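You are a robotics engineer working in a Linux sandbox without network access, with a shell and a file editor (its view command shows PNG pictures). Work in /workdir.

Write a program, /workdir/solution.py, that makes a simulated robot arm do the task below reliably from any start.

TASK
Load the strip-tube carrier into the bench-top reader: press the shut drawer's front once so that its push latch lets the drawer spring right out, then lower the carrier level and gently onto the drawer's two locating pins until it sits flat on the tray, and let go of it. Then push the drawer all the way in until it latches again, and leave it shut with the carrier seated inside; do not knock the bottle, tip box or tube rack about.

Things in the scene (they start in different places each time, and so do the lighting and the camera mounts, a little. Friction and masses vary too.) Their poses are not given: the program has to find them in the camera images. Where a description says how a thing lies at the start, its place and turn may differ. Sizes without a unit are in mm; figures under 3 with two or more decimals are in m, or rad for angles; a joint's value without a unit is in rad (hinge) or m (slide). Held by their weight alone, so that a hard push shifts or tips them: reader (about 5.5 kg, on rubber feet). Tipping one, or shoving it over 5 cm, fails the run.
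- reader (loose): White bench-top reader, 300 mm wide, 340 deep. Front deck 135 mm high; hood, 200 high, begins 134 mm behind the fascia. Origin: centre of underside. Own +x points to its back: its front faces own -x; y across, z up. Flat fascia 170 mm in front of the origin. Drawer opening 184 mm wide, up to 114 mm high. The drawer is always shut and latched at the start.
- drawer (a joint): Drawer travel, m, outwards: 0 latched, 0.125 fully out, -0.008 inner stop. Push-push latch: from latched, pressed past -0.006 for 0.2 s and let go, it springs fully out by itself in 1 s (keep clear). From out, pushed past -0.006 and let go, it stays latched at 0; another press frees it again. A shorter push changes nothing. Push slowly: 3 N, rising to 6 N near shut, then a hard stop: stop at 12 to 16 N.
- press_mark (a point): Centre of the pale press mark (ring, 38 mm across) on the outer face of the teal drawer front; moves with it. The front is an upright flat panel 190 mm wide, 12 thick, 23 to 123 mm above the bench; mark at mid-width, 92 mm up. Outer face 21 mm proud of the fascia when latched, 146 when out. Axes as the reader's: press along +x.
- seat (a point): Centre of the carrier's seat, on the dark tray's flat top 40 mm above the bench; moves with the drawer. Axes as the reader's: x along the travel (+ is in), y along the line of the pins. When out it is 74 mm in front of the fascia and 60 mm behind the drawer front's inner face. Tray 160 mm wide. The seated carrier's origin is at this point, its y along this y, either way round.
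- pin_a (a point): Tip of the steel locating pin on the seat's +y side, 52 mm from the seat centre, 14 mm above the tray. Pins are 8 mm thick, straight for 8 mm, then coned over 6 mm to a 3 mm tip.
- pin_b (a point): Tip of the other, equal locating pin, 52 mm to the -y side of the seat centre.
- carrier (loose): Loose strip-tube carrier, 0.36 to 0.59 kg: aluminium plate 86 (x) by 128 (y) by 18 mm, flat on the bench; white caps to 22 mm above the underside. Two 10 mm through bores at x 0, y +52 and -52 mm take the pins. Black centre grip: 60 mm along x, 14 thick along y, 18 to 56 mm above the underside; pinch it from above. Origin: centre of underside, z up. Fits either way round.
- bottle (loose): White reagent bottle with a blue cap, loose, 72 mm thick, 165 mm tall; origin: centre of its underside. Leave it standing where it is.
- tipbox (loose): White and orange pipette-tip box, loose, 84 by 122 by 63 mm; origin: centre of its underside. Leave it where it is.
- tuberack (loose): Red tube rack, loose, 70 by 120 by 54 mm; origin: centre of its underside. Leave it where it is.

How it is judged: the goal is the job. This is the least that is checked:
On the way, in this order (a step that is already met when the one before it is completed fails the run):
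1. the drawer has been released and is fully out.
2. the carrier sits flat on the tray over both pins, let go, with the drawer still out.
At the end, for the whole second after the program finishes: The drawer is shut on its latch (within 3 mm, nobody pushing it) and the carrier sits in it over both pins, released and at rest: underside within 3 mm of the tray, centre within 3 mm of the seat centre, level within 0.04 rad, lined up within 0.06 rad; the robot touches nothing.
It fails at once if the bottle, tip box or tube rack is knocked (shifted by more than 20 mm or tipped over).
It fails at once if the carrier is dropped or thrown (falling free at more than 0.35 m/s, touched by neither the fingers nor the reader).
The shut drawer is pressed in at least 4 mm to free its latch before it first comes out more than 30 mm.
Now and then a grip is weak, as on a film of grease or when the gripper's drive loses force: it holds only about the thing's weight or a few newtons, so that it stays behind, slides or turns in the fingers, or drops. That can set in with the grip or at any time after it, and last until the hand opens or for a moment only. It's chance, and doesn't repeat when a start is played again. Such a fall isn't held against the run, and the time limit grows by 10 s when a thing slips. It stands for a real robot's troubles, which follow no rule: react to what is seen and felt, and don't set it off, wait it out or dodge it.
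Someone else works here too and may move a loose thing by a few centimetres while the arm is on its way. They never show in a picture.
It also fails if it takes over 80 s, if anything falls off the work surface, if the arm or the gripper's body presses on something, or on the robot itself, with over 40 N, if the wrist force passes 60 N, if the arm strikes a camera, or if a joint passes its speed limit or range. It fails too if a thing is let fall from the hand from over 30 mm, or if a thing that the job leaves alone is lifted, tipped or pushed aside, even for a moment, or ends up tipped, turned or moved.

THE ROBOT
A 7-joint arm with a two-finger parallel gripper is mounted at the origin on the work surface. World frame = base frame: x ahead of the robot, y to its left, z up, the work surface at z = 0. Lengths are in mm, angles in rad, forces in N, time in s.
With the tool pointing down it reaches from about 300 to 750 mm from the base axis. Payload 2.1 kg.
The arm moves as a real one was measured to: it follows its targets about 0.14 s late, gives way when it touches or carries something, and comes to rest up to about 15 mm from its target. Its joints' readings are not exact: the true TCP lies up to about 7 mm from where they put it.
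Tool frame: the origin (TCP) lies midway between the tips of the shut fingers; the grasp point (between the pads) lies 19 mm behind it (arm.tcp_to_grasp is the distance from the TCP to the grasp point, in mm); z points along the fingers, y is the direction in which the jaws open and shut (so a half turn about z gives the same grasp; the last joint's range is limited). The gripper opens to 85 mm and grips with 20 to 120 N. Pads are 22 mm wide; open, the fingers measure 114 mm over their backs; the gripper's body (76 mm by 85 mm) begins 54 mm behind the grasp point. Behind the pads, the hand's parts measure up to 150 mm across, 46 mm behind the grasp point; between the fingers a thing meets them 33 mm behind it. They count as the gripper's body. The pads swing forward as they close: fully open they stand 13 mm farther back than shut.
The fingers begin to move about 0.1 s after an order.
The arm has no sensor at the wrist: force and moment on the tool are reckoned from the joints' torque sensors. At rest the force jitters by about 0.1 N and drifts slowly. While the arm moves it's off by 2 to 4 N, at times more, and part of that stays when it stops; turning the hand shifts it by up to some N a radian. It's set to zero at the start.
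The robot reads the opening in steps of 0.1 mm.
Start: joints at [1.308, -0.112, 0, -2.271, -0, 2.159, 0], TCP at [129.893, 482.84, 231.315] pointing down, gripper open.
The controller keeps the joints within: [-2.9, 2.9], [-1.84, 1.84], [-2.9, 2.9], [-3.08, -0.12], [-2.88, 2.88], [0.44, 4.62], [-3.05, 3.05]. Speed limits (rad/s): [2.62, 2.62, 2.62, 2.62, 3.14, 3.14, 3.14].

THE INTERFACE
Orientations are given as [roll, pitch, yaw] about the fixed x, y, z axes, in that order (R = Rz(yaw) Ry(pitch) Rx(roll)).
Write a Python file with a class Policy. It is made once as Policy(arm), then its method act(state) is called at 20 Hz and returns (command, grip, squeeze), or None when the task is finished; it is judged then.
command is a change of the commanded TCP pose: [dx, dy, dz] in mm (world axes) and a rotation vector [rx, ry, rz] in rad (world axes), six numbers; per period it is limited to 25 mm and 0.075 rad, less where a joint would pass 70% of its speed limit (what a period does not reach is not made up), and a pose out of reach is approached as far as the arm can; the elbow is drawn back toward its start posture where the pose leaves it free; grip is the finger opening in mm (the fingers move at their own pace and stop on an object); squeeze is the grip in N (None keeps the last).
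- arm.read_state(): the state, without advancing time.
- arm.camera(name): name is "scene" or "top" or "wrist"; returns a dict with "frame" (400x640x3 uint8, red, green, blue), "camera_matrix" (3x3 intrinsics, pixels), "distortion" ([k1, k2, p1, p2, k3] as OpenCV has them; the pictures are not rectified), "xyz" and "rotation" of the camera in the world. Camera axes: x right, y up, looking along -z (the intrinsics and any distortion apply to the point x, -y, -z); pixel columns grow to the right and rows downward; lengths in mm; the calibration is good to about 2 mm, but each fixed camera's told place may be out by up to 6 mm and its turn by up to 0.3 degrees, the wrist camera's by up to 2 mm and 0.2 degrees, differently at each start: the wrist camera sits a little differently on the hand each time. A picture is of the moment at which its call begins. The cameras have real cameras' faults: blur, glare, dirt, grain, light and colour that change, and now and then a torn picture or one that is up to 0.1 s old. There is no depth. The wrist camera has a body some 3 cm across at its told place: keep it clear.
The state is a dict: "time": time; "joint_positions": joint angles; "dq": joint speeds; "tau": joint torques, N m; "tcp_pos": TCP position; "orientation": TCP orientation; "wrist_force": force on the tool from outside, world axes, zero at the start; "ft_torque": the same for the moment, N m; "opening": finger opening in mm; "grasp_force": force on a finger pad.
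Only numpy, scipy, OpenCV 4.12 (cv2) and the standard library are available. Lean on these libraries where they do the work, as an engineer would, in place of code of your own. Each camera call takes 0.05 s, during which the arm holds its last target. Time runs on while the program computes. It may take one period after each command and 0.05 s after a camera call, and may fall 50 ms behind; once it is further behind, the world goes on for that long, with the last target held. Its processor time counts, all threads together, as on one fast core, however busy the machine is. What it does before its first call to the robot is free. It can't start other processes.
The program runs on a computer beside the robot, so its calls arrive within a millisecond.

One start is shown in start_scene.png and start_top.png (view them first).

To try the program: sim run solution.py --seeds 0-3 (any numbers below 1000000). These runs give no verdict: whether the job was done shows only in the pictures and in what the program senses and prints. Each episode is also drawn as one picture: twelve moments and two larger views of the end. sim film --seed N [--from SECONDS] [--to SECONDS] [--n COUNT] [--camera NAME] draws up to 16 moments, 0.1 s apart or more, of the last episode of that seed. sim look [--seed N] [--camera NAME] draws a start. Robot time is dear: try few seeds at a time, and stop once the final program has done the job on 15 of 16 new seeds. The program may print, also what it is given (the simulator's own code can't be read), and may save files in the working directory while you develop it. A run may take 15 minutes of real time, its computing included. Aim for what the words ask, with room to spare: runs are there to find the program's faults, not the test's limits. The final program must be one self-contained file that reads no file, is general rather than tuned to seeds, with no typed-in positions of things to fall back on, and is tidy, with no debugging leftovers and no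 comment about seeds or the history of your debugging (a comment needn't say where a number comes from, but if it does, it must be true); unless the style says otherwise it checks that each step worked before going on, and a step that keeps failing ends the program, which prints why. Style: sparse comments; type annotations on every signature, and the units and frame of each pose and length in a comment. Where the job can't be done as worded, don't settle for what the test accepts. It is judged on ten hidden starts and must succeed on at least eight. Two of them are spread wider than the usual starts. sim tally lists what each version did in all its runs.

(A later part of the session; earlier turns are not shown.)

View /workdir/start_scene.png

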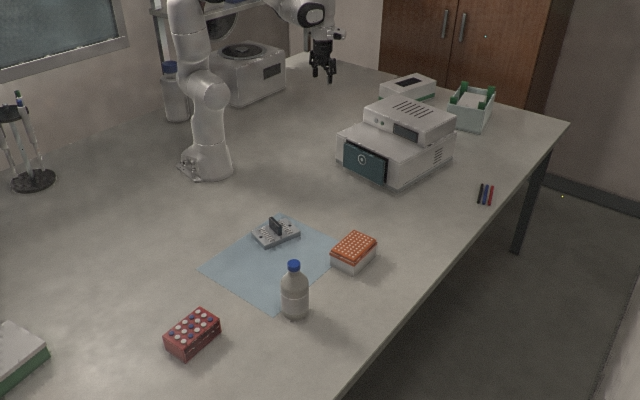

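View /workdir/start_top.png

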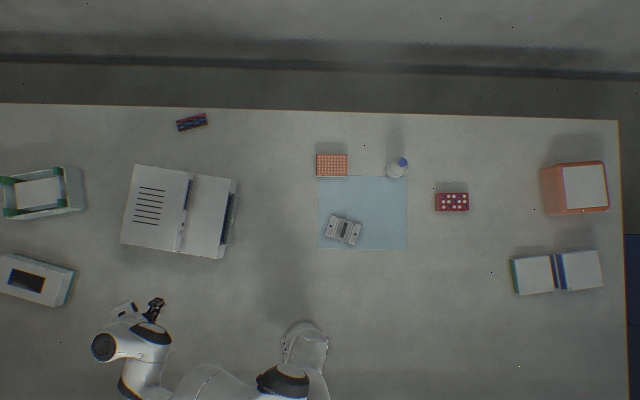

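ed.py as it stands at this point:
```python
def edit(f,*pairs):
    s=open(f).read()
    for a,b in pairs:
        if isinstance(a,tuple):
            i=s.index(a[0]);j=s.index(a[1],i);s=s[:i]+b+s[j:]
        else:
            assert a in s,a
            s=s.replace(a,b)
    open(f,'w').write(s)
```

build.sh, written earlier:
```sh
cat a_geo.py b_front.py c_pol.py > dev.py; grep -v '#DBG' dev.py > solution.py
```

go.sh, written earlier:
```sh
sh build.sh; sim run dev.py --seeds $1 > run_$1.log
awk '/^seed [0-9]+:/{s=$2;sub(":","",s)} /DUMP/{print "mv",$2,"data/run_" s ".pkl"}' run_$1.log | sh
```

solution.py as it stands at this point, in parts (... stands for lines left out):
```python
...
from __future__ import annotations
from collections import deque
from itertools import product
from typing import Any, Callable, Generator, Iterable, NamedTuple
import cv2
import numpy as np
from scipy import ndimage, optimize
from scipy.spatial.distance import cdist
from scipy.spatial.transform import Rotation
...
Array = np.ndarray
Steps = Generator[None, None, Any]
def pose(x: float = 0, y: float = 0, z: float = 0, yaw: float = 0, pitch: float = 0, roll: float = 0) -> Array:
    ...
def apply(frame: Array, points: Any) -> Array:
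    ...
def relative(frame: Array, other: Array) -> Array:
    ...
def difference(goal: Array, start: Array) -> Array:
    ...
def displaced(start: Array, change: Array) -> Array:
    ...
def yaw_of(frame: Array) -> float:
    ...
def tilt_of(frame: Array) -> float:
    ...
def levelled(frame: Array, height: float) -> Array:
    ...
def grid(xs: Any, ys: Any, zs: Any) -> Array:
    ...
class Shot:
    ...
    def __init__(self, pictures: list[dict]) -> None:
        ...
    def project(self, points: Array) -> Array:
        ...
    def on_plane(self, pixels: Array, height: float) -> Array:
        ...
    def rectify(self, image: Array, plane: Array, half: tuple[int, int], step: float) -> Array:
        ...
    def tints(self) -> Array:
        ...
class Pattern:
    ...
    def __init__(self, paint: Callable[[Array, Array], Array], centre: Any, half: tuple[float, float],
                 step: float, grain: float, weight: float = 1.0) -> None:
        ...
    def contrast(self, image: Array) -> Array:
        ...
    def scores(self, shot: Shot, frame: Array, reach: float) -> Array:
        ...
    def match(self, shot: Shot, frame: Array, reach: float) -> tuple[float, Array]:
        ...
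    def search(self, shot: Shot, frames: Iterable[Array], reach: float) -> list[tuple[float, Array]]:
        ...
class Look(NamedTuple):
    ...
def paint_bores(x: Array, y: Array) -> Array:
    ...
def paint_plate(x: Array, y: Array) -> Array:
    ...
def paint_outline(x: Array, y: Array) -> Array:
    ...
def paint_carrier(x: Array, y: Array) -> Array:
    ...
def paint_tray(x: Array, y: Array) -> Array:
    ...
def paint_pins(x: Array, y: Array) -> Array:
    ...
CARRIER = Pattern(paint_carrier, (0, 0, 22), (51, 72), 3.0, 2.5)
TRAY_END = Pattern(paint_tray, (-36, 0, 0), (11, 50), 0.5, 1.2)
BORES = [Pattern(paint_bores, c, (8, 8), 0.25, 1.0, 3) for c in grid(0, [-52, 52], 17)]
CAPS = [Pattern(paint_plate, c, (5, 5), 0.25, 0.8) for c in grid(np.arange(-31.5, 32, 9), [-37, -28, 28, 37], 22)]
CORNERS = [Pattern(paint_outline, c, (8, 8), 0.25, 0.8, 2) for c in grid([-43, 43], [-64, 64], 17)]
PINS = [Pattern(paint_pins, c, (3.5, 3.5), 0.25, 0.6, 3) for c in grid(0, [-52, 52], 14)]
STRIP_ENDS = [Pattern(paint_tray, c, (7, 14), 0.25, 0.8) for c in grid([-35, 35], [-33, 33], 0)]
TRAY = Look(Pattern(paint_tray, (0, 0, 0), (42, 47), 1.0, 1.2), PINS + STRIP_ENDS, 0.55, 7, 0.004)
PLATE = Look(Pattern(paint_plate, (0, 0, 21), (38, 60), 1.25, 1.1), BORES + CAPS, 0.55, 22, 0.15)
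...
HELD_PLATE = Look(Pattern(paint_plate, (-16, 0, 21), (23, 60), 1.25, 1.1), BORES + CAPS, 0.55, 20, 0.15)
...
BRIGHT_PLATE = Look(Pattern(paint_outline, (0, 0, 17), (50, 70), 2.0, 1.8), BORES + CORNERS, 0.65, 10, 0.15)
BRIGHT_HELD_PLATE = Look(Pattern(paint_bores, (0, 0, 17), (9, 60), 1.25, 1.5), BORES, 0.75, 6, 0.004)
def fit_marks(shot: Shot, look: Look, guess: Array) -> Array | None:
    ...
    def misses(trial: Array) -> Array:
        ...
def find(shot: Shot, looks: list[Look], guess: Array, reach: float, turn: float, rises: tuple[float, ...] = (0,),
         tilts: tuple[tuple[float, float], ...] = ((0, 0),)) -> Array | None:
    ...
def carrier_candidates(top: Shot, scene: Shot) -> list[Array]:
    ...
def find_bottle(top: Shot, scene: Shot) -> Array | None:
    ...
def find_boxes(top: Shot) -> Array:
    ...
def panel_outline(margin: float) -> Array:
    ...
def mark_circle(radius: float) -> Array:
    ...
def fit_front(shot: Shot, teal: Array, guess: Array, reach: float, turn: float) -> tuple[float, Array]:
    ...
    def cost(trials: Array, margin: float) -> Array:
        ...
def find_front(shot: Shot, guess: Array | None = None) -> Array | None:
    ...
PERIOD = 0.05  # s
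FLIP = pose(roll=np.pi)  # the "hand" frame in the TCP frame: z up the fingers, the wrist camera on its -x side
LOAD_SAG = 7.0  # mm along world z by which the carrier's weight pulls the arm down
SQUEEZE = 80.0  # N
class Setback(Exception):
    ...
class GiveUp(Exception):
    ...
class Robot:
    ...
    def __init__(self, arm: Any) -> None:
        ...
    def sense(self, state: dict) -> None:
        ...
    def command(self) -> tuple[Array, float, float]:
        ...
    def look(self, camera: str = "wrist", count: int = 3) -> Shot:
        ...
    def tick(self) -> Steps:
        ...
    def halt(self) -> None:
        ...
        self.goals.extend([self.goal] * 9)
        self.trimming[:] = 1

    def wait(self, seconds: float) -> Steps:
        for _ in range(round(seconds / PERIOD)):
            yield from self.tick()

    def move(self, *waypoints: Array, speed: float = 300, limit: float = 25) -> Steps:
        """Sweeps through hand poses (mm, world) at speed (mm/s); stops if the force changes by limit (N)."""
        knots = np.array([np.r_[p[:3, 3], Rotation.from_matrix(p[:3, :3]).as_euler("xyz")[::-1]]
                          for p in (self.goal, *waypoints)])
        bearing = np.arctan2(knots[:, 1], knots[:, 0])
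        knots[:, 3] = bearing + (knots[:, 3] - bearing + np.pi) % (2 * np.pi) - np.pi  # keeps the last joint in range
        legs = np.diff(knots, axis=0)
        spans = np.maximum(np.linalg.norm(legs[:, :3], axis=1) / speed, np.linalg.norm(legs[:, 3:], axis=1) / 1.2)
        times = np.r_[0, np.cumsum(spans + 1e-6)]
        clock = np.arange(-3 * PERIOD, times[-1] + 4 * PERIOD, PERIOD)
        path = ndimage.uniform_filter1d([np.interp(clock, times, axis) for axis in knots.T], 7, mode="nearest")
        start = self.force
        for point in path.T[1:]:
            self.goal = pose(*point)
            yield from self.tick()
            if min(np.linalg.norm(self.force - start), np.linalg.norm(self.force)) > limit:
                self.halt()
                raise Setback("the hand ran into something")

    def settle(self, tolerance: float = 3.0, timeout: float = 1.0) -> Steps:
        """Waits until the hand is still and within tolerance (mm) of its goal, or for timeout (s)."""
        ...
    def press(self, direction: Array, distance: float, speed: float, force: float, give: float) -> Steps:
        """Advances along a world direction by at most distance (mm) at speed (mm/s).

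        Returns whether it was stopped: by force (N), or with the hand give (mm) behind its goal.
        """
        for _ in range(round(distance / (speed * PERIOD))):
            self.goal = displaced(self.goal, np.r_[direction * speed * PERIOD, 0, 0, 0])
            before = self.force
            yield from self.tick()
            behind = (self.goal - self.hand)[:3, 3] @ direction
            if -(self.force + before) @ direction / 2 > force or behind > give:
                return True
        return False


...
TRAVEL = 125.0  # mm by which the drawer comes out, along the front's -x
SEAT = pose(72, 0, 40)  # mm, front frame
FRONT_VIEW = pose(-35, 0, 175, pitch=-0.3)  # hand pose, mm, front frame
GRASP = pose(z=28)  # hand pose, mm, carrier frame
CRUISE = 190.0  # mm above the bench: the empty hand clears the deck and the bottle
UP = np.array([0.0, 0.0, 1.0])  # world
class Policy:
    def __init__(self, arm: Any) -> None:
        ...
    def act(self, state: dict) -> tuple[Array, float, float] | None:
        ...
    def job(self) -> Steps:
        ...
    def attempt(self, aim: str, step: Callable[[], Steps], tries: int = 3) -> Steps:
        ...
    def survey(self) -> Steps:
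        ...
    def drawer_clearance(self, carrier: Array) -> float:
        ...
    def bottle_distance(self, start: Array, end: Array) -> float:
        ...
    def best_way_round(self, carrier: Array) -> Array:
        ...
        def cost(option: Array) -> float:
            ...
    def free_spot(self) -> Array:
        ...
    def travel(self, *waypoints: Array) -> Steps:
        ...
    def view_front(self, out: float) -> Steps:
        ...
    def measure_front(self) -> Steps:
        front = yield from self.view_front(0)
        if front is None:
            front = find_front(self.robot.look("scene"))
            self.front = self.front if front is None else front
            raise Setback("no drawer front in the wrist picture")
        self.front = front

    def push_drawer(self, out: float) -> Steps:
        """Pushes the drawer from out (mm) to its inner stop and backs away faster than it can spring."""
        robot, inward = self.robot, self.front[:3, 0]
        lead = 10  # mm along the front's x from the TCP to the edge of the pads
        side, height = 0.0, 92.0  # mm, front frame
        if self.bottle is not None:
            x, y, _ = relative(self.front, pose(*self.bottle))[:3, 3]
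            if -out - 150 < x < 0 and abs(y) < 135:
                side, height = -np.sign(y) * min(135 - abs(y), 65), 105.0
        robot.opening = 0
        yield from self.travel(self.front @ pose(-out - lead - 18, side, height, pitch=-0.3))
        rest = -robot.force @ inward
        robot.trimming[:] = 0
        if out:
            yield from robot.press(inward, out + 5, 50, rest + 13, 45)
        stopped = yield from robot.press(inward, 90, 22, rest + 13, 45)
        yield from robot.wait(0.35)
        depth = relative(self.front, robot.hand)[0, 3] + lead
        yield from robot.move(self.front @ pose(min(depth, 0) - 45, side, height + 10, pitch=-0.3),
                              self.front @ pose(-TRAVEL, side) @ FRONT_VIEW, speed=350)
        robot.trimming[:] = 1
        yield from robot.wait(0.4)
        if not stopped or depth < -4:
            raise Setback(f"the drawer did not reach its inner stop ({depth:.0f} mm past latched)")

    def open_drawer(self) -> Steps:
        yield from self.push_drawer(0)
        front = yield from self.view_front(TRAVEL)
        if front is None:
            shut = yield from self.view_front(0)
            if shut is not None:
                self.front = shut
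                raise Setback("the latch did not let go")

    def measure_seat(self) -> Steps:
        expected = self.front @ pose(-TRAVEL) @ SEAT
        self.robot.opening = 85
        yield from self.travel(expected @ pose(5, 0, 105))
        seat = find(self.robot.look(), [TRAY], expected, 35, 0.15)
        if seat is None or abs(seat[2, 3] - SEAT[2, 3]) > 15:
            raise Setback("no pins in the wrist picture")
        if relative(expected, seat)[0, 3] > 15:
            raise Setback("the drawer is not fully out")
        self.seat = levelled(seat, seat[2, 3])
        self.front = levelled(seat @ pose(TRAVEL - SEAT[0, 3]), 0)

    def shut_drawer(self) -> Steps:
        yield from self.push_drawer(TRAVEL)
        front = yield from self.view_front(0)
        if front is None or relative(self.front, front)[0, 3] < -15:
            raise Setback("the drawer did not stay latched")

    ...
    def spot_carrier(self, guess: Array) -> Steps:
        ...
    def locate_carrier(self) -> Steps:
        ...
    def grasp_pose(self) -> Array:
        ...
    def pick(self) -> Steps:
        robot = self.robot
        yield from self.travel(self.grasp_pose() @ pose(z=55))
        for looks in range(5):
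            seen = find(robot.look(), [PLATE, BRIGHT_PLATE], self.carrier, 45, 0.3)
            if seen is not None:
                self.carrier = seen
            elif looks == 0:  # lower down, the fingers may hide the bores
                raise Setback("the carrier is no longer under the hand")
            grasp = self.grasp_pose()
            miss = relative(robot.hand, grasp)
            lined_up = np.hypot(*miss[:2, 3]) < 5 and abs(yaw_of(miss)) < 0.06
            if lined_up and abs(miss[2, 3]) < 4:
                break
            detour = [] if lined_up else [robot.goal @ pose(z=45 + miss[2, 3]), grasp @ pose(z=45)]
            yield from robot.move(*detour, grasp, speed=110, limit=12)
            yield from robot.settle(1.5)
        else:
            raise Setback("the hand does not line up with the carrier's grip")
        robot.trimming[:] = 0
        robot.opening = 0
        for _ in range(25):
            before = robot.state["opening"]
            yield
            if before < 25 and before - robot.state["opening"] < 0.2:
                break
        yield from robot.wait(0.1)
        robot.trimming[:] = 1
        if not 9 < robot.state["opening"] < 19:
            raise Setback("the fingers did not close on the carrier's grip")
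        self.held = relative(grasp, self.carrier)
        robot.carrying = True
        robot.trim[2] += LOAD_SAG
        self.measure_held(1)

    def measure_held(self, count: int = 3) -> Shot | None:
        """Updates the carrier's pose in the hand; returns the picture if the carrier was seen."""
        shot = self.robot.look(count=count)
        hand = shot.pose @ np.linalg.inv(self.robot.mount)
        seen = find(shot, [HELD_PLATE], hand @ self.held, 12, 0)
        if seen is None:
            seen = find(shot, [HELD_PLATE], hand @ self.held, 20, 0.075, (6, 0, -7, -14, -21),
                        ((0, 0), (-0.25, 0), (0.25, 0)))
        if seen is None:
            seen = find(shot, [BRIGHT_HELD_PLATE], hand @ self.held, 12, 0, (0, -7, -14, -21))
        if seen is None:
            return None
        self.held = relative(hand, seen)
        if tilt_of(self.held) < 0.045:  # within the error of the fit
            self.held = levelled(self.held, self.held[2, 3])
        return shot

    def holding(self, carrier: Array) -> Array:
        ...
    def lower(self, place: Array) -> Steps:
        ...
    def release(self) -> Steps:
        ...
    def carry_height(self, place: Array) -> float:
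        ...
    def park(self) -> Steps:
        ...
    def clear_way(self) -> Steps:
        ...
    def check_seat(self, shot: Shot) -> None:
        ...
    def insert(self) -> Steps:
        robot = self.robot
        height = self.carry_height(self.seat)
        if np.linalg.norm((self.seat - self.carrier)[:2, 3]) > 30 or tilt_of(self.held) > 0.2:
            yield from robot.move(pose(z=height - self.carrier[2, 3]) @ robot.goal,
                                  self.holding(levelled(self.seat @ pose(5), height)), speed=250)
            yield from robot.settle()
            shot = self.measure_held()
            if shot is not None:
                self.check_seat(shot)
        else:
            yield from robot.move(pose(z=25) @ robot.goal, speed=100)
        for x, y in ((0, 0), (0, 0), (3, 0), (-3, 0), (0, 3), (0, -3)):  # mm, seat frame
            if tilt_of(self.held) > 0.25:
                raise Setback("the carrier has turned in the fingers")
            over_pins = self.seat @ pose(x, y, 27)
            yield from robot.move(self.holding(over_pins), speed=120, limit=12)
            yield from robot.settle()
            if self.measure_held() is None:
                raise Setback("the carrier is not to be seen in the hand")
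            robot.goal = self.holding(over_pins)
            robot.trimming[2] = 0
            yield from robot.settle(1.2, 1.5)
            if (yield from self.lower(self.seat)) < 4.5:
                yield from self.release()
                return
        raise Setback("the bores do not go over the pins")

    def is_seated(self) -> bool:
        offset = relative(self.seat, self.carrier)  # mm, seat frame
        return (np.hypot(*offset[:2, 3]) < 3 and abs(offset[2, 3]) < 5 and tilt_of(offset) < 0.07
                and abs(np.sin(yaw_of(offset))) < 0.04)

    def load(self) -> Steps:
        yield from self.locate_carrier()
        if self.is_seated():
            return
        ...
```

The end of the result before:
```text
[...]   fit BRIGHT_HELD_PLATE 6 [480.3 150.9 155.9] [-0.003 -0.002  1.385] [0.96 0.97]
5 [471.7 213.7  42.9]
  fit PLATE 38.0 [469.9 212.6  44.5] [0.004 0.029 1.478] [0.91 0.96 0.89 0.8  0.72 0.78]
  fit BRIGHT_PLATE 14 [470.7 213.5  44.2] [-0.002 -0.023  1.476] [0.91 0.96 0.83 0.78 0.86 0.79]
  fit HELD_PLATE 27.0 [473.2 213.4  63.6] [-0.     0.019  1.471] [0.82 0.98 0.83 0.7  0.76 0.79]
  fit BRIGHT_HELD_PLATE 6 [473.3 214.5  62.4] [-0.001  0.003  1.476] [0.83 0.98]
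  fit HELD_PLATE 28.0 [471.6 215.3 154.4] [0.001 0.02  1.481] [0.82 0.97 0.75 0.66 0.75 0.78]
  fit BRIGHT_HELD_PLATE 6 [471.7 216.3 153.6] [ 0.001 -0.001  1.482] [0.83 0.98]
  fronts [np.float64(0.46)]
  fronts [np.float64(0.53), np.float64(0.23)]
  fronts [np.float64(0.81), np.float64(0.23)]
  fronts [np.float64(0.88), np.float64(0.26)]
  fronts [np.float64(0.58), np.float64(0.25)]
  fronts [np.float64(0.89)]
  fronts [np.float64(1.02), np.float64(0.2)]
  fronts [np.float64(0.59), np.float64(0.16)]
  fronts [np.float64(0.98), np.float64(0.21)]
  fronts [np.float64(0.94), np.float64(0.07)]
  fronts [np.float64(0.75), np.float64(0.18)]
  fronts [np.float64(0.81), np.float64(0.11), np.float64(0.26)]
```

```bash
cd /workdir; sh go.sh 6-13; grep -E "^seed.*:.* s|peaks|At |While|Stopped|Done|WEAK|aligned|lowered|pushed|LATE|Error|BRIGHT" run_6-13.log
```

```text
seed 6: ran (41.7 s, 0.3 s of it while the program computed)
  peaks (forces smoothed over 0.04 s; joint_speed as a share of its limit): {'wrist_N': 15.12, 'joint_speed': 0.45}
      pushed 5.8426962379522065 0.5244548126524159 15.073591719395981 [-4.157 -0.259 90.974] [21.5  0.  92. ]
      fit PLATE 38.0 [ 559.4 -293.9    8.8] [ 0.004 -0.002  0.403] [0.95 0.89 0.78 0.79 0.87 0.82]
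      fit PLATE 38.0 [ 559.5 -294.4    7.8] [-0.009  0.007  0.4  ] [0.94 0.93 0.76 0.71 0.82 0.8 ]
      fit PLATE 38.0 [ 559.7 -294.3    7. ] [ 0.001 -0.009  0.403] [0.76 0.73 0.74 0.72 0.82 0.82]
      fit HELD_PLATE 31.0 [ 560.6 -295.3    7. ] [-0.    -0.016  0.4  ] [0.84 0.85 0.73 0.68 0.83 0.85]
      fit HELD_PLATE 28.0 [455.1 115.7 155.8] [-0.006 -0.011  1.525] [0.78 0.91 0.75 0.74 0.72 0.71]
      fit HELD_PLATE 28.0 [458.1 110.4  70.2] [-0.005  0.019  1.524] [0.84 0.93 0.78 0.65 0.73 0.72]
      aligned 25.9 [ 0.995  0.146 -1.854 -0.    -0.001  0.001]
      lowered 27.55 [ 0.642 -0.135  1.697 -0.002  0.007 -0.001] [-5.92  -1.375  7.436] -2.1538580316544573 [-0.834  0.092 -4.692]
      fit PLATE 38.0 [457.5 109.5  46.4] [-0.006  0.045  1.522] [0.97 0.97 0.84 0.82 0.83 0.86]
      pushed 9.081380838162811 -0.7005024477512629 13.328345848357769 [-0.919 -2.409 91.211] [28.7  0.  92. ]
    Done: the carrier is seated and the drawer is latched.
seed 7: ran (42.13 s, 0.47 s of it while the program computed)
  peaks (forces smoothed over 0.04 s; joint_speed as a share of its limit): {'wrist_N': 13.56, 'joint_speed': 0.47}
      pushed 5.81340007669487 -0.011955508266102768 14.606050949122135 [-4.187  0.001 92.858] [22.6  0.  92. ]
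      fit PLATE 37.0 [458.7 -66.6   6.3] [ 0.005 -0.    -0.163] [0.85 0.77 0.85 0.62 0.66 0.71]
      fit PLATE 38.0 [458.6 -66.7   4.9] [ 0.004  0.014 -0.163] [0.94 0.92 0.83 0.8  0.79 0.8 ]
      fit PLATE 35.0 [458.7 -66.7   4.3] [ 0.002  0.008 -0.164] [0.97 0.96 0.66 0.77 0.79 0.79]
      fit HELD_PLATE 32.0 [458.6 -67.5   4.2] [-0.005  0.005 -0.164] [0.98 0.99 0.77 0.77 0.69 0.81]
      fit HELD_PLATE 29.0 [538.3 181.9 154.3] [ 0.005 -0.005  1.458] [0.98 0.98 0.67 0.69 0.75 0.77]
      fit HELD_PLATE 29.0 [539.9 176.7  70.5] [0.005 0.002 1.451] [0.98 0.98 0.7  0.64 0.81 0.75]
      aligned 26.0083 [ 0.885 -0.645 -5.236 -0.003 -0.001  0.003]
      lowered 28.5583 [-1.076 -1.361  1.086 -0.001 -0.01  -0.   ] [-2.2   -1.741  9.953] -1.7517420143824012 [  1.348   1.334 -22.075]
      fit PLATE 35.0 [536.2 174.7  46.2] [-0.012  0.011  1.445] [0.97 0.96 0.71 0.74 0.72 0.8 ]
      pushed 8.896637380569086 -0.44733805694146245 13.30152912502643 [ -1.103   2.918 106.503] [ 28.7     4.022 105.   ]
    Done: the carrier is seated and the drawer is latched.
seed 8: ran (44.12 s, 0.32 s of it while the program computed)
  peaks (forces smoothed over 0.04 s; joint_speed as a share of its limit): {'wrist_N': 14.33, 'joint_speed': 0.42}; upsets: ['carrier was moved 16 mm at 16.5 s']
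      pushed 3.187862591062122 1.795727135344859 15.294805230592619 [-6.812 -0.662 92.316] [21.5  0.  92. ]
      fit PLATE 38.0 [ 511.5 -257.9    6.7] [-0.016  0.005  2.099] [0.91 0.8  0.81 0.81 0.83 0.84]
      fit PLATE 38.0 [ 521.1 -244.9    5.4] [-0.017  0.026  2.096] [0.98 0.93 0.86 0.78 0.84 0.88]
      fit PLATE 35.0 [ 521.3 -244.9    5.1] [-0.009  0.024  2.099] [0.79 0.84 0.71 0.7  0.71 0.77]
      fit HELD_PLATE 29.0 [ 522.6 -244.3    4.9] [-0.007  0.024  2.092] [0.98 0.97 0.78 0.72 0.78 0.74]
      fit HELD_PLATE 28.0 [562.9 217.3 155. ] [-0.001  0.003  1.727] [0.97 0.97 0.77 0.71 0.74 0.75]
      fit HELD_PLATE 27.0 [565.5 210.3  70.5] [-0.009  0.015  1.724] [0.97 0.98 0.76 0.7  0.79 0.71]
      aligned 27.3 [ 0.2   -0.885  0.569 -0.003 -0.003  0.002]
      lowered 29.95 [-0.249  0.065  0.898  0.004 -0.006  0.001] [-0.24  -1.622  5.8  ] -4.9760774498520295 [  0.411   0.052 -23.889]
      fit PLATE 38.0 [563.3 211.5  46.4] [-0.014  0.028  1.725] [0.97 0.96 0.82 0.77 0.87 0.87]
      pushed 8.776514595052165 1.8698224516914006 15.805033675799544 [-1.223 -0.838 95.482] [34.2  0.  92. ]
    Done: the carrier is seated and the drawer is latched.
seed 9: ran (41.16 s, 0.36 s of it while the program computed)
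  peaks (forces smoothed over 0.04 s; joint_speed as a share of its limit): {'wrist_N': 15.22, 'joint_speed': 0.46}; upsets: ['carrier was moved 22 mm at 13.2 s']
      pushed 5.757014889264281 -0.7026549762367675 13.00978488204958 [-4.243 -1.998 94.94 ] [19.3 -0.  92. ]
      fit PLATE 38.0 [ 547.8 -158.1    7.6] [0.009 0.017 1.65 ] [0.94 0.94 0.78 0.87 0.81 0.82]
      fit PLATE 38.0 [ 547.9 -158.1    6.5] [0.003 0.024 1.649] [0.94 0.97 0.9  0.86 0.77 0.79]
      fit PLATE 37.0 [ 548.1 -157.9    5.4] [0.008 0.029 1.652] [0.82 0.86 0.78 0.66 0.83 0.81]
      fit HELD_PLATE 30.0 [ 549.1 -157.9    5.5] [-0.002  0.028  1.652] [0.94 0.99 0.72 0.71 0.8  0.79]
      fit HELD_PLATE 30.0 [521.   96.  156.1] [-0.004  0.021  1.72 ] [0.9  0.98 0.71 0.68 0.77 0.77]
      fit HELD_PLATE 30.0 [523.9  89.5  72.4] [-0.007  0.032  1.72 ] [0.92 0.98 0.71 0.67 0.77 0.79]
      aligned 24.6083 [ 0.951 -0.484 -0.7   -0.004 -0.003 -0.001]
      lowered 26.8583 [ 1.305  0.273  1.33  -0.     0.002  0.001] [-6.556 -0.125  5.33 ] -6.269547673953266 [ -1.37   -0.279 -16.329]
      fit PLATE 38.0 [524.   89.9  46.5] [0.008 0.037 1.725] [0.94 0.96 0.89 0.76 0.81 0.82]
      pushed 9.556471277497721 -0.3204857659265298 13.243488319140681 [-0.444 -7.193 90.282] [29.8 -0.  92. ]
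    Done: the carrier is seated and the drawer is latched.
seed 10: ran (43.73 s, 0.38 s of it while the program computed)
  peaks (forces smoothed over 0.04 s; joint_speed as a share of its limit): {'wrist_N': 14.52, 'joint_speed': 0.47}
      pushed 4.6488400487213495 0.812637577021939 14.396370627956944 [-5.351  0.355 93.106] [21.5 -0.  92. ]
      fit PLATE 38.0 [ 450.3 -323.4    5.3] [ 0.     0.009 -0.604] [0.87 0.78 0.88 0.85 0.83 0.77]
      fit PLATE 36.0 [ 450.9 -323.8    4.3] [-0.002 -0.007 -0.606] [0.96 0.93 0.8  0.78 0.74 0.77]
      fit PLATE 35.0 [ 450.9 -323.7    3.9] [ 0.003 -0.009 -0.604] [0.93 0.89 0.74 0.73 0.75 0.83]
      fit HELD_PLATE 28.0 [ 450.5 -326.2    3.7] [-0.002 -0.028 -0.599] [0.98 0.97 0.74 0.78 0.76 0.79]
      fit HELD_PLATE 30.0 [516.1 164.8 155.4] [-0.002  0.004  1.413] [0.96 0.96 0.77 0.67 0.67 0.76]
      fit HELD_PLATE 30.0 [518.6 160.3  68.4] [0.005 0.012 1.419] [0.96 0.97 0.83 0.67 0.63 0.8 ]
      aligned 26.9667 [ 0.901 -0.576 -5.684 -0.005 -0.001  0.003]
      lowered 29.3167 [-1.193 -1.151  1.292 -0.002 -0.011 -0.007] [-2.029 -0.358  5.934] -5.257557750033367 [  1.498   1.09  -18.268]
      fit PLATE 34.0 [514.5 158.3  44.9] [-0.007  0.011  1.405] [0.97 0.97 0.76 0.76 0.71 0.68]
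      pushed 8.157306859547656 0.44435432516416234 14.20572907851388 [-1.843 -1.187 97.71 ] [30.9 -0.  92. ]
    Done: the carrier is seated and the drawer is latched.
seed 11: ran (42.58 s, 0.38 s of it while the program computed)
  peaks (forces smoothed over 0.04 s; joint_speed as a share of its limit): {'wrist_N': 17.24, 'joint_speed': 0.42}
      pushed 5.455733814231925 0.99383690259407 15.190264698261617 [-4.544  1.339 93.772] [20.4 -0.  92. ]
      fit PLATE 38.0 [ 545.5 -224.2    6.2] [-0.012  0.014  1.288] [0.93 0.94 0.72 0.84 0.81 0.84]
      fit PLATE 38.0 [ 545.9 -224.7    5.7] [0.001 0.024 1.291] [0.94 0.95 0.78 0.68 0.86 0.87]
      fit PLATE 38.0 [ 546.4 -224.8    4.8] [-0.009  0.025  1.285] [0.87 0.91 0.74 0.7  0.77 0.87]
      fit HELD_PLATE 30.0 [ 547.7 -224.6    4.5] [-0.007  0.01   1.289] [0.96 0.98 0.8  0.7  0.76 0.83]
      fit HELD_PLATE 30.0 [392.4 114.1 156. ] [-0.01   0.024  1.345] [0.93 0.97 0.81 0.77 0.69 0.75]
      fit HELD_PLATE 31.0 [394.  109.   67.9] [-0.012  0.026  1.345] [0.93 0.97 0.84 0.77 0.7  0.74]
      aligned 26.6667 [ 1.347  0.321 -1.402  0.     0.    -0.   ]
      lowered 28.6167 [ 1.545 -0.091  1.231  0.    -0.004 -0.001] [-4.362 -1.002  7.749] -4.263579955129734 [ -1.434   0.096 -10.231]
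      fit PLATE 37.0 [393.4 108.6  44.1] [0.006 0.028 1.352] [0.95 0.96 0.91 0.84 0.73 0.76]
      pushed 8.045932387799075 1.7125345457595536 15.791198411643839 [-1.954 -2.008 90.979] [27.6  0.  92. ]
    Done: the carrier is seated and the drawer is latched.
seed 12: ran (42.48 s, 0.33 s of it while the program computed)
  peaks (forces smoothed over 0.04 s; joint_speed as a share of its limit): {'wrist_N': 15.51, 'joint_speed': 0.45}
      pushed 6.391822936640434 0.5285817720300388 14.457757260563705 [-3.608 -0.212 91.682] [18.2 -0.  92. ]
      fit PLATE 38.0 [ 508.4 -167.7    8.1] [-0.005  0.038  0.719] [0.93 0.97 0.85 0.68 0.74 0.76]
      fit PLATE 37.0 [ 508.7 -167.8    6.9] [-0.003  0.043  0.718] [0.95 0.96 0.71 0.72 0.65 0.7 ]
      fit PLATE 37.0 [ 509.  -167.6    5.9] [-0.002  0.025  0.719] [0.92 0.9  0.71 0.68 0.71 0.75]
      fit HELD_PLATE 30.0 [ 510.5 -168.6    5.7] [-0.017  0.019  0.715] [0.97 0.97 0.7  0.64 0.69 0.75]
      fit HELD_PLATE 30.0 [425.7 257.3 155.1] [0.013 0.024 1.435] [0.86 0.98 0.75 0.71 0.75 0.74]
      fit HELD_PLATE 31.0 [428.  251.7  68.3] [0.011 0.027 1.42 ] [0.86 0.98 0.77 0.67 0.74 0.74]
      aligned 26.0667 [ 0.873 -0.177 -1.367 -0.002 -0.002 -0.001]
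      lowered 28.5667 [-0.264 -0.903  1.158 -0.001 -0.008  0.   ] [-4.139 -0.506  5.402] -5.487737480535568 [  0.49    0.88  -21.155]
      fit PLATE 38.0 [426.4 250.4  45.9] [-0.009  0.018  1.412] [0.92 0.93 0.85 0.87 0.75 0.77]
      pushed 9.845144799981139 0.01489783504167221 14.325320306533255 [-0.155  0.262 96.371] [24.3  0.  92. ]
    Done: the carrier is seated and the drawer is latched.
seed 13: ran (42.36 s, 0.36 s of it while the program computed)
  peaks (forces smoothed over 0.04 s; joint_speed as a share of its limit): {'wrist_N': 14.5, 'joint_speed': 0.46}; upsets: ['carrier was moved 32 mm at 13.2 s']
      pushed 5.7663479114908975 0.7691109214467191 14.461206463466066 [-4.234  0.888 94.329] [19.3 -0.  92. ]
      fit PLATE 38.0 [ 475.6 -169.7    6.9] [0.013 0.023 1.344] [0.89 0.98 0.9  0.81 0.79 0.76]
      fit PLATE 38.0 [ 475.6 -170.2    6.5] [0.01  0.035 1.344] [0.87 0.98 0.8  0.77 0.77 0.79]
      fit PLATE 38.0 [ 476.1 -169.9    5. ] [0.006 0.033 1.345] [0.73 0.92 0.77 0.76 0.78 0.79]
      fit HELD_PLATE 32.0 [ 476.8 -170.     4.9] [0.    0.036 1.342] [0.77 0.98 0.76 0.71 0.78 0.79]
      fit HELD_PLATE 32.0 [450.9 235.4 155.3] [0.    0.046 1.459] [0.91 0.98 0.79 0.64 0.72 0.72]
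      fit HELD_PLATE 31.0 [451.6 230.2  67.8] [ 0.008 -0.003  1.467] [0.86 0.98 0.83 0.74 0.75 0.74]
      aligned 26.45 [-0.654  0.109  0.296 -0.001 -0.001 -0.001]
      lowered 28.4 [ 0.893  0.331  1.508 -0.003  0.001 -0.001] [-2.646 -1.351  5.804] -5.2098763094473455 [ -0.914  -0.414 -10.503]
      fit PLATE 37.0 [450.5 229.5  46. ] [0.009 0.039 1.459] [0.89 0.95 0.72 0.58 0.7  0.72]
      pushed 9.393300918571335 -0.7258920280351039 12.788790394831445 [-0.607 -1.273 91.669] [25.4 -0.  92. ]
    Done: the carrier is seated and the drawer is latched.
```

```bash
cd /workdir; grep -c upsets run_6-13.log; python3 - <<'E'
from ed import edit
edit('c_pol.py',
("""    def move(self, *waypoints: Array, speed: float = 300, limit: float = 25) -> Steps:
""","""    def move(self, *waypoints: Array, speed: float = 300, limit: float = 25,
             watch: Callable[[], None] | None = None) -> Steps:
"""),
("""                raise Setback("the hand ran into something")
""","""                raise Setback("the hand ran into something")
            if watch is not None:
                watch()
"""),
(('        """Advances along a world',"        for _ in range(round(distance"),'''        """Advances along a world direction by at most distance (mm) at speed (mm/s).

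        It stops at force (N), or when the hand is give (mm) behind its goal.
        """
'''),
("                return True\n        return False\n","                return\n"),
("        rest = -robot.force @ inward\n","        stop = 12.5 - robot.force @ inward / 2  # N; part of the reading at rest lasts through the push\n"),
("rest + 13","stop"),("stopped = yield from robot.press","yield from robot.press"),("depth,rest,","depth,stop,"),
(("        if not stopped or depth","    def open_drawer"),"\n"),
(("    def open_drawer","    def measure_seat"),'''    def drawer_position(self, expected: float) -> Steps:
        """Returns how far (mm) the drawer is out along the front's -x, looking first where it is expected (mm)."""
        for out in (expected, TRAVEL - expected, expected + 25, TRAVEL / 2):
            front = yield from self.view_front(out)
            if front is not None:
                return -relative(self.front, front)[0, 3]
        raise GiveUp("the drawer front is not to be seen after the push")

    def open_drawer(self) -> Steps:
        yield from self.push_drawer(0)
        out = yield from self.drawer_position(TRAVEL)
        if out < 15:
            yield from self.measure_front()
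            raise Setback("the latch did not let go")
        if out < TRAVEL - 15:
            raise GiveUp(f"something holds the drawer at {out:.0f} mm")

'''),
("""        if relative(expected, seat)[0, 3] > 15:
            raise Setback("the drawer is not fully out")
""",""),
("""        front = yield from self.view_front(0)
        if front is None or relative(self.front, front)[0, 3] < -15:
""","""        if (yield from self.drawer_position(0)) > 15:
"""),
("""        self.measure_held(1)
""","""        self.measure_held()
        yield from self.lift_off()

    def lift_off(self) -> Steps:
        robot, gripped, place = self.robot, self.held, self.carrier
        yield from robot.move(pose(z=22) @ robot.goal, speed=100)
        yield from robot.wait(0.2)
        seen = self.measure_held() is not None
        slip = relative(gripped, self.held)  # mm, carrier frame
        if not seen or np.linalg.norm(slip[:3, 3]) > 3 or tilt_of(slip) > 0.1:
            yield from self.lower(place)
            yield from self.release()
            raise Setback("the carrier slid in the fingers")

    def watch_grip(self) -> None:
        \"\"\"Breaks off the carry if the grip fades while there is still bench below.\"\"\"
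        if self.robot.state["grasp_force"] < SQUEEZE / 3 and self.drawer_clearance(self.carrier) > 55:
            self.robot.halt()
            raise Setback("the grip has gone weak")
"""),
("def measure_held(self, count: int = 3)","def measure_held(self)"),("look(count=count)","look()"),
(("        if np.linalg.norm((self.seat - self.carrier)","        for x, y in ((0, 0), (0, 0)"),'''        yield from robot.move(pose(z=height - self.carrier[2, 3]) @ robot.goal,
                              self.holding(levelled(self.seat @ pose(5), height)), speed=250, watch=self.watch_grip)
        yield from robot.settle()
        shot = self.measure_held()
        if shot is not None:
            self.check_seat(shot)
'''),
("                if 'to be seen upright' in str(reason): raise GiveUp('dev') #DBG\n",""),
)
E
cat > inj.py <<'E'

class Policy(Policy):
    fired=None
    def act(s,st):
        if not hasattr(s,'mode'):
            x=s.robot.arm.camera('scene')['xyz'][0]
            s.mode={1296.624:'behind',1295.847:'pins',1293.419:'offset',1280.109:'transit'}[round(x,3)];print('MODE',s.mode)
        out=super().act(st)
        if out is None: return None
        r=s.robot;rel=relative(s.seat,s.carrier)[:3,3]
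        if r.carrying and s.fired is None:
            if s.mode=='behind' and r.goal[2,3]-r.hand[2,3]>6 or s.mode=='transit' and s.carrier[2,3]>140 and rel[0]>-260 or s.mode=='pins' and np.hypot(*rel[:2])<30 and rel[2]<17: s.fired=st['time'];print('FIRE',st['time'],rel)
        if s.fired is not None and st['time']<s.fired+{'behind':.6,'transit':.3,'pins':0}[s.mode]: return out[0],17,out[2]
        return out
    def holding(s,c):
        if s.mode=='pins' and s.fired is None: c=c@pose(10,5,0,.1)
        if s.mode=='offset': c=c@pose(-5.5,0)
        return super().holding(c)
    def lower(s,p):
        first=s.fired is None
        h=yield from super().lower(p)
        return 0 if s.mode=='pins' and first else h
E
sh build.sh; cat dev.py inj.py > dev_inj.py; sim run dev_inj.py --seeds 1-4 > inj.log; awk '/^seed [0-9]+:/{s=$2;sub(":","",s)} /DUMP/{print "mv",$2,"data/run_i" s ".pkl"}' inj.log | sh; grep -vE "look |cands|bottle|front" inj.log | cut -c1-150
```

```text
3
seed 1: ran (53.62 s, 0.47 s of it while the program computed)
  peaks (forces smoothed over 0.04 s; joint_speed as a share of its limit): {'wrist_N': 15.69, 'joint_speed': 0.37}
  printed:
    MODE transit
    == find the reader and the carrier 0.1
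    == open the drawer 4.4
      pushed 1.8087878501650856 11.862584221949312 12.364121120210953 [-8.191 -1.98  92.611] [19.3 -0.  92. ]
    == find the pins 11.5
      fit TRAY 10.0 [602.7  81.9  44.3] [-0.     0.002  1.809] [0.9  0.89 0.97 0.97 0.83 0.85]
    == seat the carrier 13.6
      fit PLATE 38.0 [ 478.5 -283.5    6.4] [-0.012 -0.003 -0.74 ] [0.88 0.93 0.85 0.81 0.77 0.79]
      seated? [-325.862  206.822  -37.933   -0.008    0.014   -2.549]
      fit PLATE 38.0 [ 478.8 -283.7    5. ] [-0.005 -0.015 -0.738] [0.83 0.93 0.78 0.79 0.73 0.79]
      fit PLATE 36.0 [ 478.8 -283.7    4.4] [ 0.001 -0.013 -0.736] [0.73 0.85 0.8  0.8  0.72 0.76]
      gripped 21.9833 12.705 79.78296875953674
      fit HELD_PLATE 30.0 [ 478.4 -283.9    4.3] [ 0.001 -0.004 -0.736] [0.74 0.87 0.83 0.79 0.73 0.74]
      held [ -2.228  -1.398 -27.706   0.001  -0.003   0.002] 79.8 12.705
      fit HELD_PLATE 30.0 [ 478.2 -283.8   29.3] [ 0.001 -0.002 -0.736] [0.75 0.87 0.83 0.79 0.73 0.75]
      held [ -2.369  -1.401 -27.645  -0.      0.001   0.002] 79.0 12.705
    FIRE 24.2833 [-252.198  165.366  112.628]
      WEAK 24.4333 0.0 16.698 [ 512.884 -173.911  183.429] [-5.081 -0.786 -0.437]
    At 24.4 s, trying to seat the carrier: the grip has gone weak.
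      WEAK 24.4833 0.0 16.94 [ 515.956 -165.439  184.426] [-2.288  1.722 -1.018]
      WEAK 24.5333 0.0 16.94 [ 518.395 -159.079  185.957] [-2.725  2.363 -0.113]
      WEAK 24.5833 0.0 16.94 [ 519.507 -156.803  187.365] [-2.206  2.604 -0.624]
      WEAK 24.6333 0.0 16.94 [ 519.124 -158.529  188.017] [-2.004  2.185  0.124]
      WEAK 24.6833 0.0 16.94 [ 517.232 -162.615  187.414] [-2.81   3.037  1.375]
      WEAK 24.7333 0.0 11.132 [ 514.433 -167.266  185.579] [-3.54   1.     1.339]
      WEAK 24.7833 0.0 3.63 [ 511.679 -171.488  182.095] [-3.951  1.687  1.808]
    While setting the carrier down: the carrier slipped out of the fingers.
    == seat the carrier 24.8
      fit PLATE 38.0 [ 515.5 -120.4    8.2] [-0.012 -0.006 -0.195] [0.85 0.97 0.7  0.77 0.67 0.72]
      seated? [-176.077  132.408  -36.137   -0.014    0.008   -2.004]
      fit PLATE 35.0 [ 516.6 -119.3    5.7] [-0.008 -0.021 -0.195] [0.92 0.95 0.69 0.74 0.68 0.72]
      fit PLATE 32.0 [ 516.5 -119.1    4.9] [-0.005 -0.009 -0.197] [0.85 0.9  0.7  0.73 0.69 0.71]
      gripped 29.7833 12.584 79.49232816696167
      fit HELD_PLATE 26.0 [ 517.2 -121.2    4.9] [-0.002 -0.026 -0.193] [0.87 0.92 0.68 0.73 0.66 0.73]
      held [ -0.396  -1.336 -28.661   0.002  -0.023   0.001] 79.5 12.584
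      fit HELD_PLATE 23.0 [ 517.9 -122.6   26.7] [-0.007 -0.02  -0.193] [0.87 0.93 0.68 0.72 0.65 0.74]
      held [ -0.467  -1.406 -28.527   0.     -0.019   0.001] 78.9 12.584
      fit HELD_PLATE 30.0 [602.7  86.9 153.9] [0.001 0.017 1.811] [0.98 0.98 0.75 0.78 0.79 0.78]
      held [ -0.724  -1.518 -28.644  -0.      0.015   0.   ] 78.9 12.584
      trayend 0.9025300145149231 [ 0. -0.  0.]
      fit HELD_PLATE 31.0 [605.7  82.1  70.2] [-0.005  0.017  1.804] [0.98 0.98 0.65 0.75 0.72 0.71]
      held [ -0.588  -1.761 -28.914  -0.01    0.016  -0.005] 78.9 12.584
      aligned 36.8333 [ 0.396 -0.835 -4.798 -0.005 -0.     0.002]
      lowered 39.2333 [-0.926 -0.08   1.046  0.    -0.009 -0.   ] [0.222 1.555 7.005] -4.119159054170448 [  1.187   0.094 -19.028]
      fit PLATE 38.0 [601.7  81.8  46.5] [-0.006  0.018  1.811] [0.98 0.97 0.82 0.84 0.89 0.83]
      seated? [ 0.062  1.043  2.229 -0.006  0.018  0.002]
    == shut the drawer 41.2
      pushed 8.360692718945087 12.12157383739443 12.532604774822047 [-1.639 -5.363 93.441] [29.8 -0.  92. ]
    Done: the carrier is seated and the drawer is latched.
    DUMP data/r_1799216903145783772.pkl
seed 2: ran (50.95 s, 0.5 s of it while the program computed)
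  peaks (forces smoothed over 0.04 s; joint_speed as a share of its limit): {'wrist_N': 14.58, 'joint_speed': 0.45}; upsets: ['carrier was moved 19 mm
  printed:
    MODE behind
    == find the reader and the carrier 0.1
    == open the drawer 3.5
      pushed 5.2996820076219695 12.716761024763308 13.932729147206718 [-4.7    0.509 96.211] [13.8 -0.  92. ]
    == find the pins 9.4
      fit TRAY 10.0 [462.  130.5  42.5] [-0.001 -0.002  1.376] [0.94 0.95 0.99 0.98 0.99 0.97]
    == seat the carrier 11.5
      fit PLATE 38.0 [ 512.7 -146.9    5.6] [-0.017  0.005  1.799] [0.89 0.77 0.9  0.8  0.84 0.86]
      seated? [-262.353 -103.453  -36.941   -0.018    0.002    0.423]
      fit PLATE 36.0 [ 513.3 -147.3    5.1] [-0.005  0.019  1.798] [0.96 0.92 0.74 0.75 0.72 0.72]
      fit PLATE 37.0 [ 513.5 -146.9    4. ] [-0.004  0.016  1.798] [0.91 0.86 0.77 0.68 0.78 0.74]
      gripped 18.6167 12.705 80.0488007068634
      fit HELD_PLATE 31.0 [ 515.2 -146.6    4. ] [-0.01   0.02   1.792] [0.98 0.97 0.84 0.73 0.68 0.8 ]
      held [ -0.616  -0.546 -27.645  -0.009   0.025  -0.005] 80.0 12.705
    FIRE 18.9167 [-261.549 -105.725  -38.275]
      WEAK 19.0667 0.0 16.698 [ 514.354 -146.141   32.79 ] [-0.818  0.25  -1.902]
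      WEAK 19.1167 1.0810081288218498 16.94 [ 515.386 -146.372   34.75 ] [-2.215  0.359 -3.246]
      WEAK 19.1667 0.44205380603671074 17.061 [ 515.914 -146.664   37.504] [-1.448  1.312 -3.295]
      WEAK 19.2167 0.43047412298619747 17.061 [ 516.14  -146.846   40.657] [-0.69   0.155 -2.184]
      WEAK 19.2667 0.43727257288992405 17.061 [ 516.291 -147.165   44.118] [-0.719  0.241 -1.984]
      WEAK 19.3167 0.44977862387895584 17.061 [ 516.511 -147.512   47.621] [-0.145  0.381 -1.878]
      WEAK 19.3667 0.44391531497240067 17.061 [ 516.849 -147.798   50.81 ] [-0.326 -0.316 -2.283]
      WEAK 19.4167 0.4386695008724928 17.061 [ 517.223 -148.093   53.433] [-0.397 -0.931 -2.793]
      WEAK 19.4667 0.4363626893609762 17.061 [ 517.522 -148.326   55.361] [ 0.341  0.541 -2.795]
      WEAK 19.5167 0.43663074262440205 17.061 [ 517.768 -148.46    56.623] [-0.44   0.246 -2.62 ]
      fit HELD_PLATE 33.0 [ 516.5 -145.9    4.4] [-0.019  0.02   1.796] [0.98 0.97 0.78 0.78 0.76 0.74]
      held [  2.807   0.881 -52.889  -0.017   0.023  -0.009] 0.4 17.061
      WEAK 19.8333 0.23059476166963577 17.061 [ 517.995 -148.643   57.406] [-1.068  0.689 -2.13 ]
      WEAK 19.8833 0.07481239037588239 17.061 [ 518.004 -148.594   57.427] [-0.742  0.583 -1.832]
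      WEAK 19.9333 43.55505287647247 11.616 [ 517.766 -148.658   57.433] [-1.131  1.437  2.225]
      lowered 20.9333 [ 2.998  0.738  0.339  0.01  -0.004 -0.01 ] [ 0.374 -0.518  8.13 ] -2.6204550938366484 [ -4.354   1.661 -22.218]
    At 21.3 s, trying to seat the carrier: the carrier slid in the fingers.
    == seat the carrier 21.3
      fit PLATE 38.0 [ 516.2 -145.8    6.1] [-0.013  0.006  1.795] [0.88 0.76 0.86 0.77 0.76 0.84]
      seated? [-260.586 -106.631  -36.402   -0.014    0.003    0.419]
      fit PLATE 38.0 [ 516.9 -145.7    5.1] [-0.013  0.022  1.794] [0.96 0.93 0.92 0.83 0.83 0.9 ]
      fit PLATE 38.0 [ 517.1 -145.4    4. ] [-0.005  0.016  1.797] [0.87 0.85 0.75 0.67 0.8  0.76]
      gripped 27.7833 12.705 79.69056129455566
      fit HELD_PLATE 29.0 [ 518.2 -145.2    4.2] [-0.012  0.016  1.788] [0.97 0.97 0.81 0.74 0.7  0.74]
      held [ -0.01   -0.601 -27.6    -0.013   0.018  -0.005] 79.7 12.705
      fit HELD_PLATE 29.0 [ 520.9 -145.5   23.9] [-0.008  0.009  1.789] [0.98 0.98 0.8  0.71 0.72 0.77]
      held [  0.219  -0.521 -27.732  -0.01    0.012  -0.005] 78.9 12.705
      fit HELD_PLATE 30.0 [462.2 138.  154.6] [-0.01   0.003  1.37 ] [0.96 0.97 0.91 0.76 0.69 0.82]
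      held [ -0.076  -0.506 -27.534  -0.012   0.01   -0.008] 78.8 12.705
      trayend 0.9756284952163696 [-0.5 -0.5  0. ]
      fit HELD_PLATE 31.0 [463.2 130.7  68.4] [-0.011  0.016  1.376] [0.95 0.97 0.92 0.76 0.72 0.84]
      held [ -0.176  -0.437 -27.55   -0.009   0.017  -0.006] 78.9 12.705
      aligned 35.1333 [ 1.114 -0.144 -1.782 -0.002 -0.     0.   ]
      lowered 37.1833 [ 1.63   0.023  1.267 -0.    -0.004 -0.   ] [-3.912 -2.241  6.925] -5.099288114675932 [ -1.526  -0.025 -12.265]
      fit PLATE 38.0 [462.9 129.9  45.1] [-0.005  0.037  1.378] [0.97 0.95 0.85 0.8  0.83 0.83]
      seated? [-0.388 -1.028  2.54  -0.005  0.037  0.002]
    == shut the drawer 38.9
      pushed 7.802871464532098 12.90039213950998 14.225838723187044 [-2.197 -1.414 91.288] [25.4  0.  92. ]
    Done: the carrier is seated and the drawer is latched.
    DUMP data/r_1799216901382059472.pkl
seed 3: ran (57.91 s, 0.41 s of it while the program computed)
  peaks (forces smoothed over 0.04 s; joint_speed as a share of its limit): {'wrist_N': 14.4, 'joint_speed': 0.4}; upsets: ['carrier was moved 25 mm a
  printed:
    MODE pins
    == find the reader and the carrier 0.1
    == open the drawer 4.0
      pushed 5.8177304721814345 13.056381992340315 13.762626510351554 [-4.182 -0.187 95.097] [22.6  0.  92. ]
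    == find the pins 11.0
      fit TRAY 10.0 [578.4  85.1  44.8] [-0.001 -0.003  1.624] [0.92 0.92 0.93 0.94 0.92 0.84]
    == seat the carrier 13.0
      fit PLATE 37.0 [ 423.3 -141.8    6.7] [0.001 0.026 1.485] [0.9  0.84 0.86 0.53 0.82 0.91]
      seated? [-218.405  166.865  -38.132    0.002    0.025   -0.139]
      fit PLATE 36.0 [ 423.7 -141.3    5.3] [-0.017  0.025  1.479] [0.95 0.91 0.77 0.82 0.7  0.72]
      fit PLATE 35.0 [ 423.9 -141.2    4.6] [-0.009  0.019  1.479] [0.85 0.81 0.7  0.68 0.76 0.81]
      gripped 20.4917 12.705 79.99148726463318
      fit HELD_PLATE 29.0 [ 426.3 -141.     4.3] [-0.008  0.014  1.472] [0.97 0.94 0.75 0.69 0.72 0.77]
      held [ -0.292  -0.766 -26.911  -0.008   0.015  -0.003] 80.0 12.705
      fit HELD_PLATE 29.0 [ 424.3 -139.8   30.9] [-0.013  0.012  1.47 ] [0.97 0.96 0.77 0.69 0.73 0.77]
      held [ -0.324  -0.721 -26.886  -0.009   0.015  -0.004] 79.1 12.705
      fit HELD_PLATE 30.0 [573.4 100.2 153.9] [-0.01   0.025  1.721] [0.99 0.97 0.79 0.72 0.71 0.83]
      held [ -0.586  -0.729 -26.947  -0.011   0.023  -0.006] 79.1 12.705
      trayend 0.8783314228057861 [-0.  -0.5  0. ]
      fit HELD_PLATE 30.0 [575.6  95.9  71. ] [-0.006  0.019  1.715] [0.98 0.98 0.76 0.72 0.74 0.83]
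      held [ -0.486  -0.72  -26.922  -0.011   0.019  -0.005] 79.0 12.705
      aligned 26.9917 [-4.926  8.754 -4.996 -0.005 -0.001  0.103]
    FIRE 27.7917 [ 8.98   8.325 16.775]
      lowered 28.8417 [-8.02   8.891 13.986 -0.003 -0.008  0.099] [-2.725 -1.89   4.406] -6.519271645439836 [  2.711   0.771 -20.978]
      fit PLATE 24.0 [569.3  90.1  59.1] [-0.022  0.181  1.59 ] [0.18 0.12 0.55 0.57 0.59 0.57]
      seated? [ 5.432  8.845 14.285 -0.019  0.181 -0.032]
    At 30.8 s, trying to seat the carrier: the carrier does not sit flat over both pins.
    == seat the carrier 30.8
      fit PLATE 38.0 [568.5 107.   55.8] [-0.003  0.227  1.603] [0.97 0.94 0.85 0.76 0.89 0.91]
      seated? [22.393  8.732 11.024 -0.001  0.227 -0.02 ]
      fit PLATE 34.0 [568.8 107.6  55.6] [-0.012  0.225  1.602] [0.97 0.94 0.68 0.68 0.71 0.73]
      fit PLATE 33.0 [568.6 107.7  55.2] [0.003 0.211 1.602] [0.91 0.85 0.72 0.68 0.69 0.79]
      gripped 37.0917 12.463000000000001 78.14339876174927
      fit HELD_PLATE 26.0 [568.4 107.8  54.6] [-0.017  0.236  1.602] [0.96 0.96 0.69 0.71 0.74 0.79]
      held [  0.6    -0.208 -30.433  -0.001   0.032  -0.   ] 78.1 12.463000000000001
      fit HELD_PLATE 27.0 [567.1 106.4  75. ] [-0.016  0.221  1.593] [0.97 0.97 0.71 0.71 0.73 0.79]
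      held [  0.856  -0.2   -30.134   0.002   0.016   0.001] 78.0 12.463000000000001
      fit HELD_PLATE 27.0 [577.9  90.3 154.1] [0.005 0.017 1.623] [0.97 0.97 0.75 0.72 0.74 0.75]
      held [  1.069  -0.126 -30.178   0.004   0.017   0.001] 77.9 12.463000000000001
      trayend 0.8641729950904846 [ 0.5 -0.5  0. ]
      fit HELD_PLATE 27.0 [578.6  85.4  69.2] [-0.002  0.016  1.621] [0.97 0.98 0.78 0.72 0.76 0.78]
      held [  1.178  -0.257 -30.247  -0.003   0.016  -0.002] 78.0 12.463000000000001
      aligned 41.6417 [ 0.499  0.493 -2.497  0.001  0.    -0.001]
      lowered 43.8417 [ 0.909  0.645  1.053  0.005 -0.004 -0.001] [-5.59  -1.098  4.286] -7.102397757081548 [ -0.798  -0.508 -15.046]
      fit PLATE 37.0 [579.2  85.5  46.7] [-0.009  0.017  1.624] [0.98 0.96 0.79 0.76 0.87 0.85]
      seated? [ 0.312 -0.805  1.862 -0.009  0.017  0.001]
    == shut the drawer 45.7
      pushed 9.397866861000495 13.199066680074967 14.358924844234023 [-0.602 -3.895 93.428] [26.5 -0.  92. ]
    Done: the carrier is seated and the drawer is latched.
    DUMP data/r_1799216922133216431.pkl
seed 4: ran (45.0 s, 0.4 s of it while the program computed)
  peaks (forces smoothed over 0.04 s; joint_speed as a share of its limit): {'wrist_N': 13.77, 'joint_speed': 0.47}
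  printed:
    MODE offset
    == find the reader and the carrier 0.1
    == open the drawer 3.3
      pushed 7.491623013219929 12.274766159656174 13.151853598231439 [-2.508  0.114 95.248] [16. -0. 92.]
    == find the pins 9.3
      fit TRAY 10.0 [478.3 149.6  41.7] [-0.001 -0.003  1.374] [0.93 0.91 0.88 0.77 0.89 0.77]
    == seat the carrier 11.4
      fit PLATE 38.0 [ 504.2 -125.5    4.5] [-0.008 -0.014  0.443] [0.87 0.79 0.76 0.84 0.76 0.83]
      seated? [-264.776  -79.121  -37.153   -0.014   -0.01    -0.932]
      fit PLATE 37.0 [ 504.1 -125.8    3.5] [-0.002  0.004  0.443] [0.96 0.78 0.87 0.74 0.76 0.8 ]
      fit PLATE 38.0 [ 504.1 -125.9    2.9] [-0.006  0.012  0.442] [0.77 0.66 0.82 0.79 0.78 0.76]
      gripped 18.5583 12.705 79.24989581108093
      fit HELD_PLATE 28.0 [ 505.1 -126.2    2.8] [-0.003  0.002  0.447] [0.96 0.97 0.77 0.71 0.61 0.75]
      held [ -1.138  -0.716 -27.433  -0.007   0.004   0.004] 79.2 12.705
      fit HELD_PLATE 28.0 [ 507.6 -126.3   22.1] [ 0.002 -0.002  0.446] [0.96 0.97 0.74 0.72 0.69 0.66]
      held [ -1.025  -0.625 -27.367  -0.005  -0.001   0.004] 78.4 12.705
      fit HELD_PLATE 29.0 [475.7 149.5 153.6] [-0.012  0.003  1.375] [0.95 0.97 0.73 0.76 0.66 0.76]
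      held [ -1.168  -0.804 -27.418  -0.013   0.006  -0.002] 78.5 12.705
      trayend 0.7979602217674255 [ 0.  -0.5  0. ]
      fit HELD_PLATE 28.0 [478.6 143.7  65.9] [-0.01   0.021  1.374] [0.96 0.97 0.71 0.73 0.62 0.76]
      held [ -1.377  -0.705 -27.47   -0.011   0.019  -0.001] 78.4 12.705
      aligned 24.9583 [-0.392 -6.044 -0.978 -0.002 -0.002  0.001]
      lowered 26.8583 [-0.776 -6.238 13.961 -0.001 -0.012  0.002] [-1.227  1.1    5.018] -5.809389252961074 [  0.036   0.82  -21.953]
      fit HELD_PLATE 28.0 [477.5 143.8  69.2] [-0.012  0.015  1.373] [0.95 0.97 0.7  0.72 0.66 0.81]
      held [ -1.282  -0.663 -27.369  -0.009   0.012   0.   ] 78.4 12.705
      aligned 28.0083 [-1.415 -5.393  0.46  -0.002 -0.    -0.003]
      lowered 30.7583 [ 0.866 -1.575  1.053  0.005 -0.004 -0.002] [-1.616  2.116  5.979] -5.24753247122108 [ -1.837  -3.689 -26.058]
      fit PLATE 38.0 [478.9 148.3  43.3] [-0.006  0.01   1.374] [0.98 0.92 0.82 0.79 0.83 0.78]
      seated? [-1.221 -0.806  1.685 -0.006  0.01  -0.   ]
    == shut the drawer 32.8
      pushed 9.502876272615211 12.029181660170051 12.680591101511705 [-0.497  0.446 95.354] [28.7  0.  92. ]
    Done: the carrier is seated and the drawer is latched.
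    DUMP data/r_1799216888893425974.pkl
seed 1 drawn, picture: /workdir/pics/film_33_1.png
seed 2 drawn, picture: /workdir/pics/film_33_2.png
seed 3 drawn, picture: /workdir/pics/film_33_3.png
seed 4 drawn, picture: /workdir/pics/film_33_4.png
4 run
```

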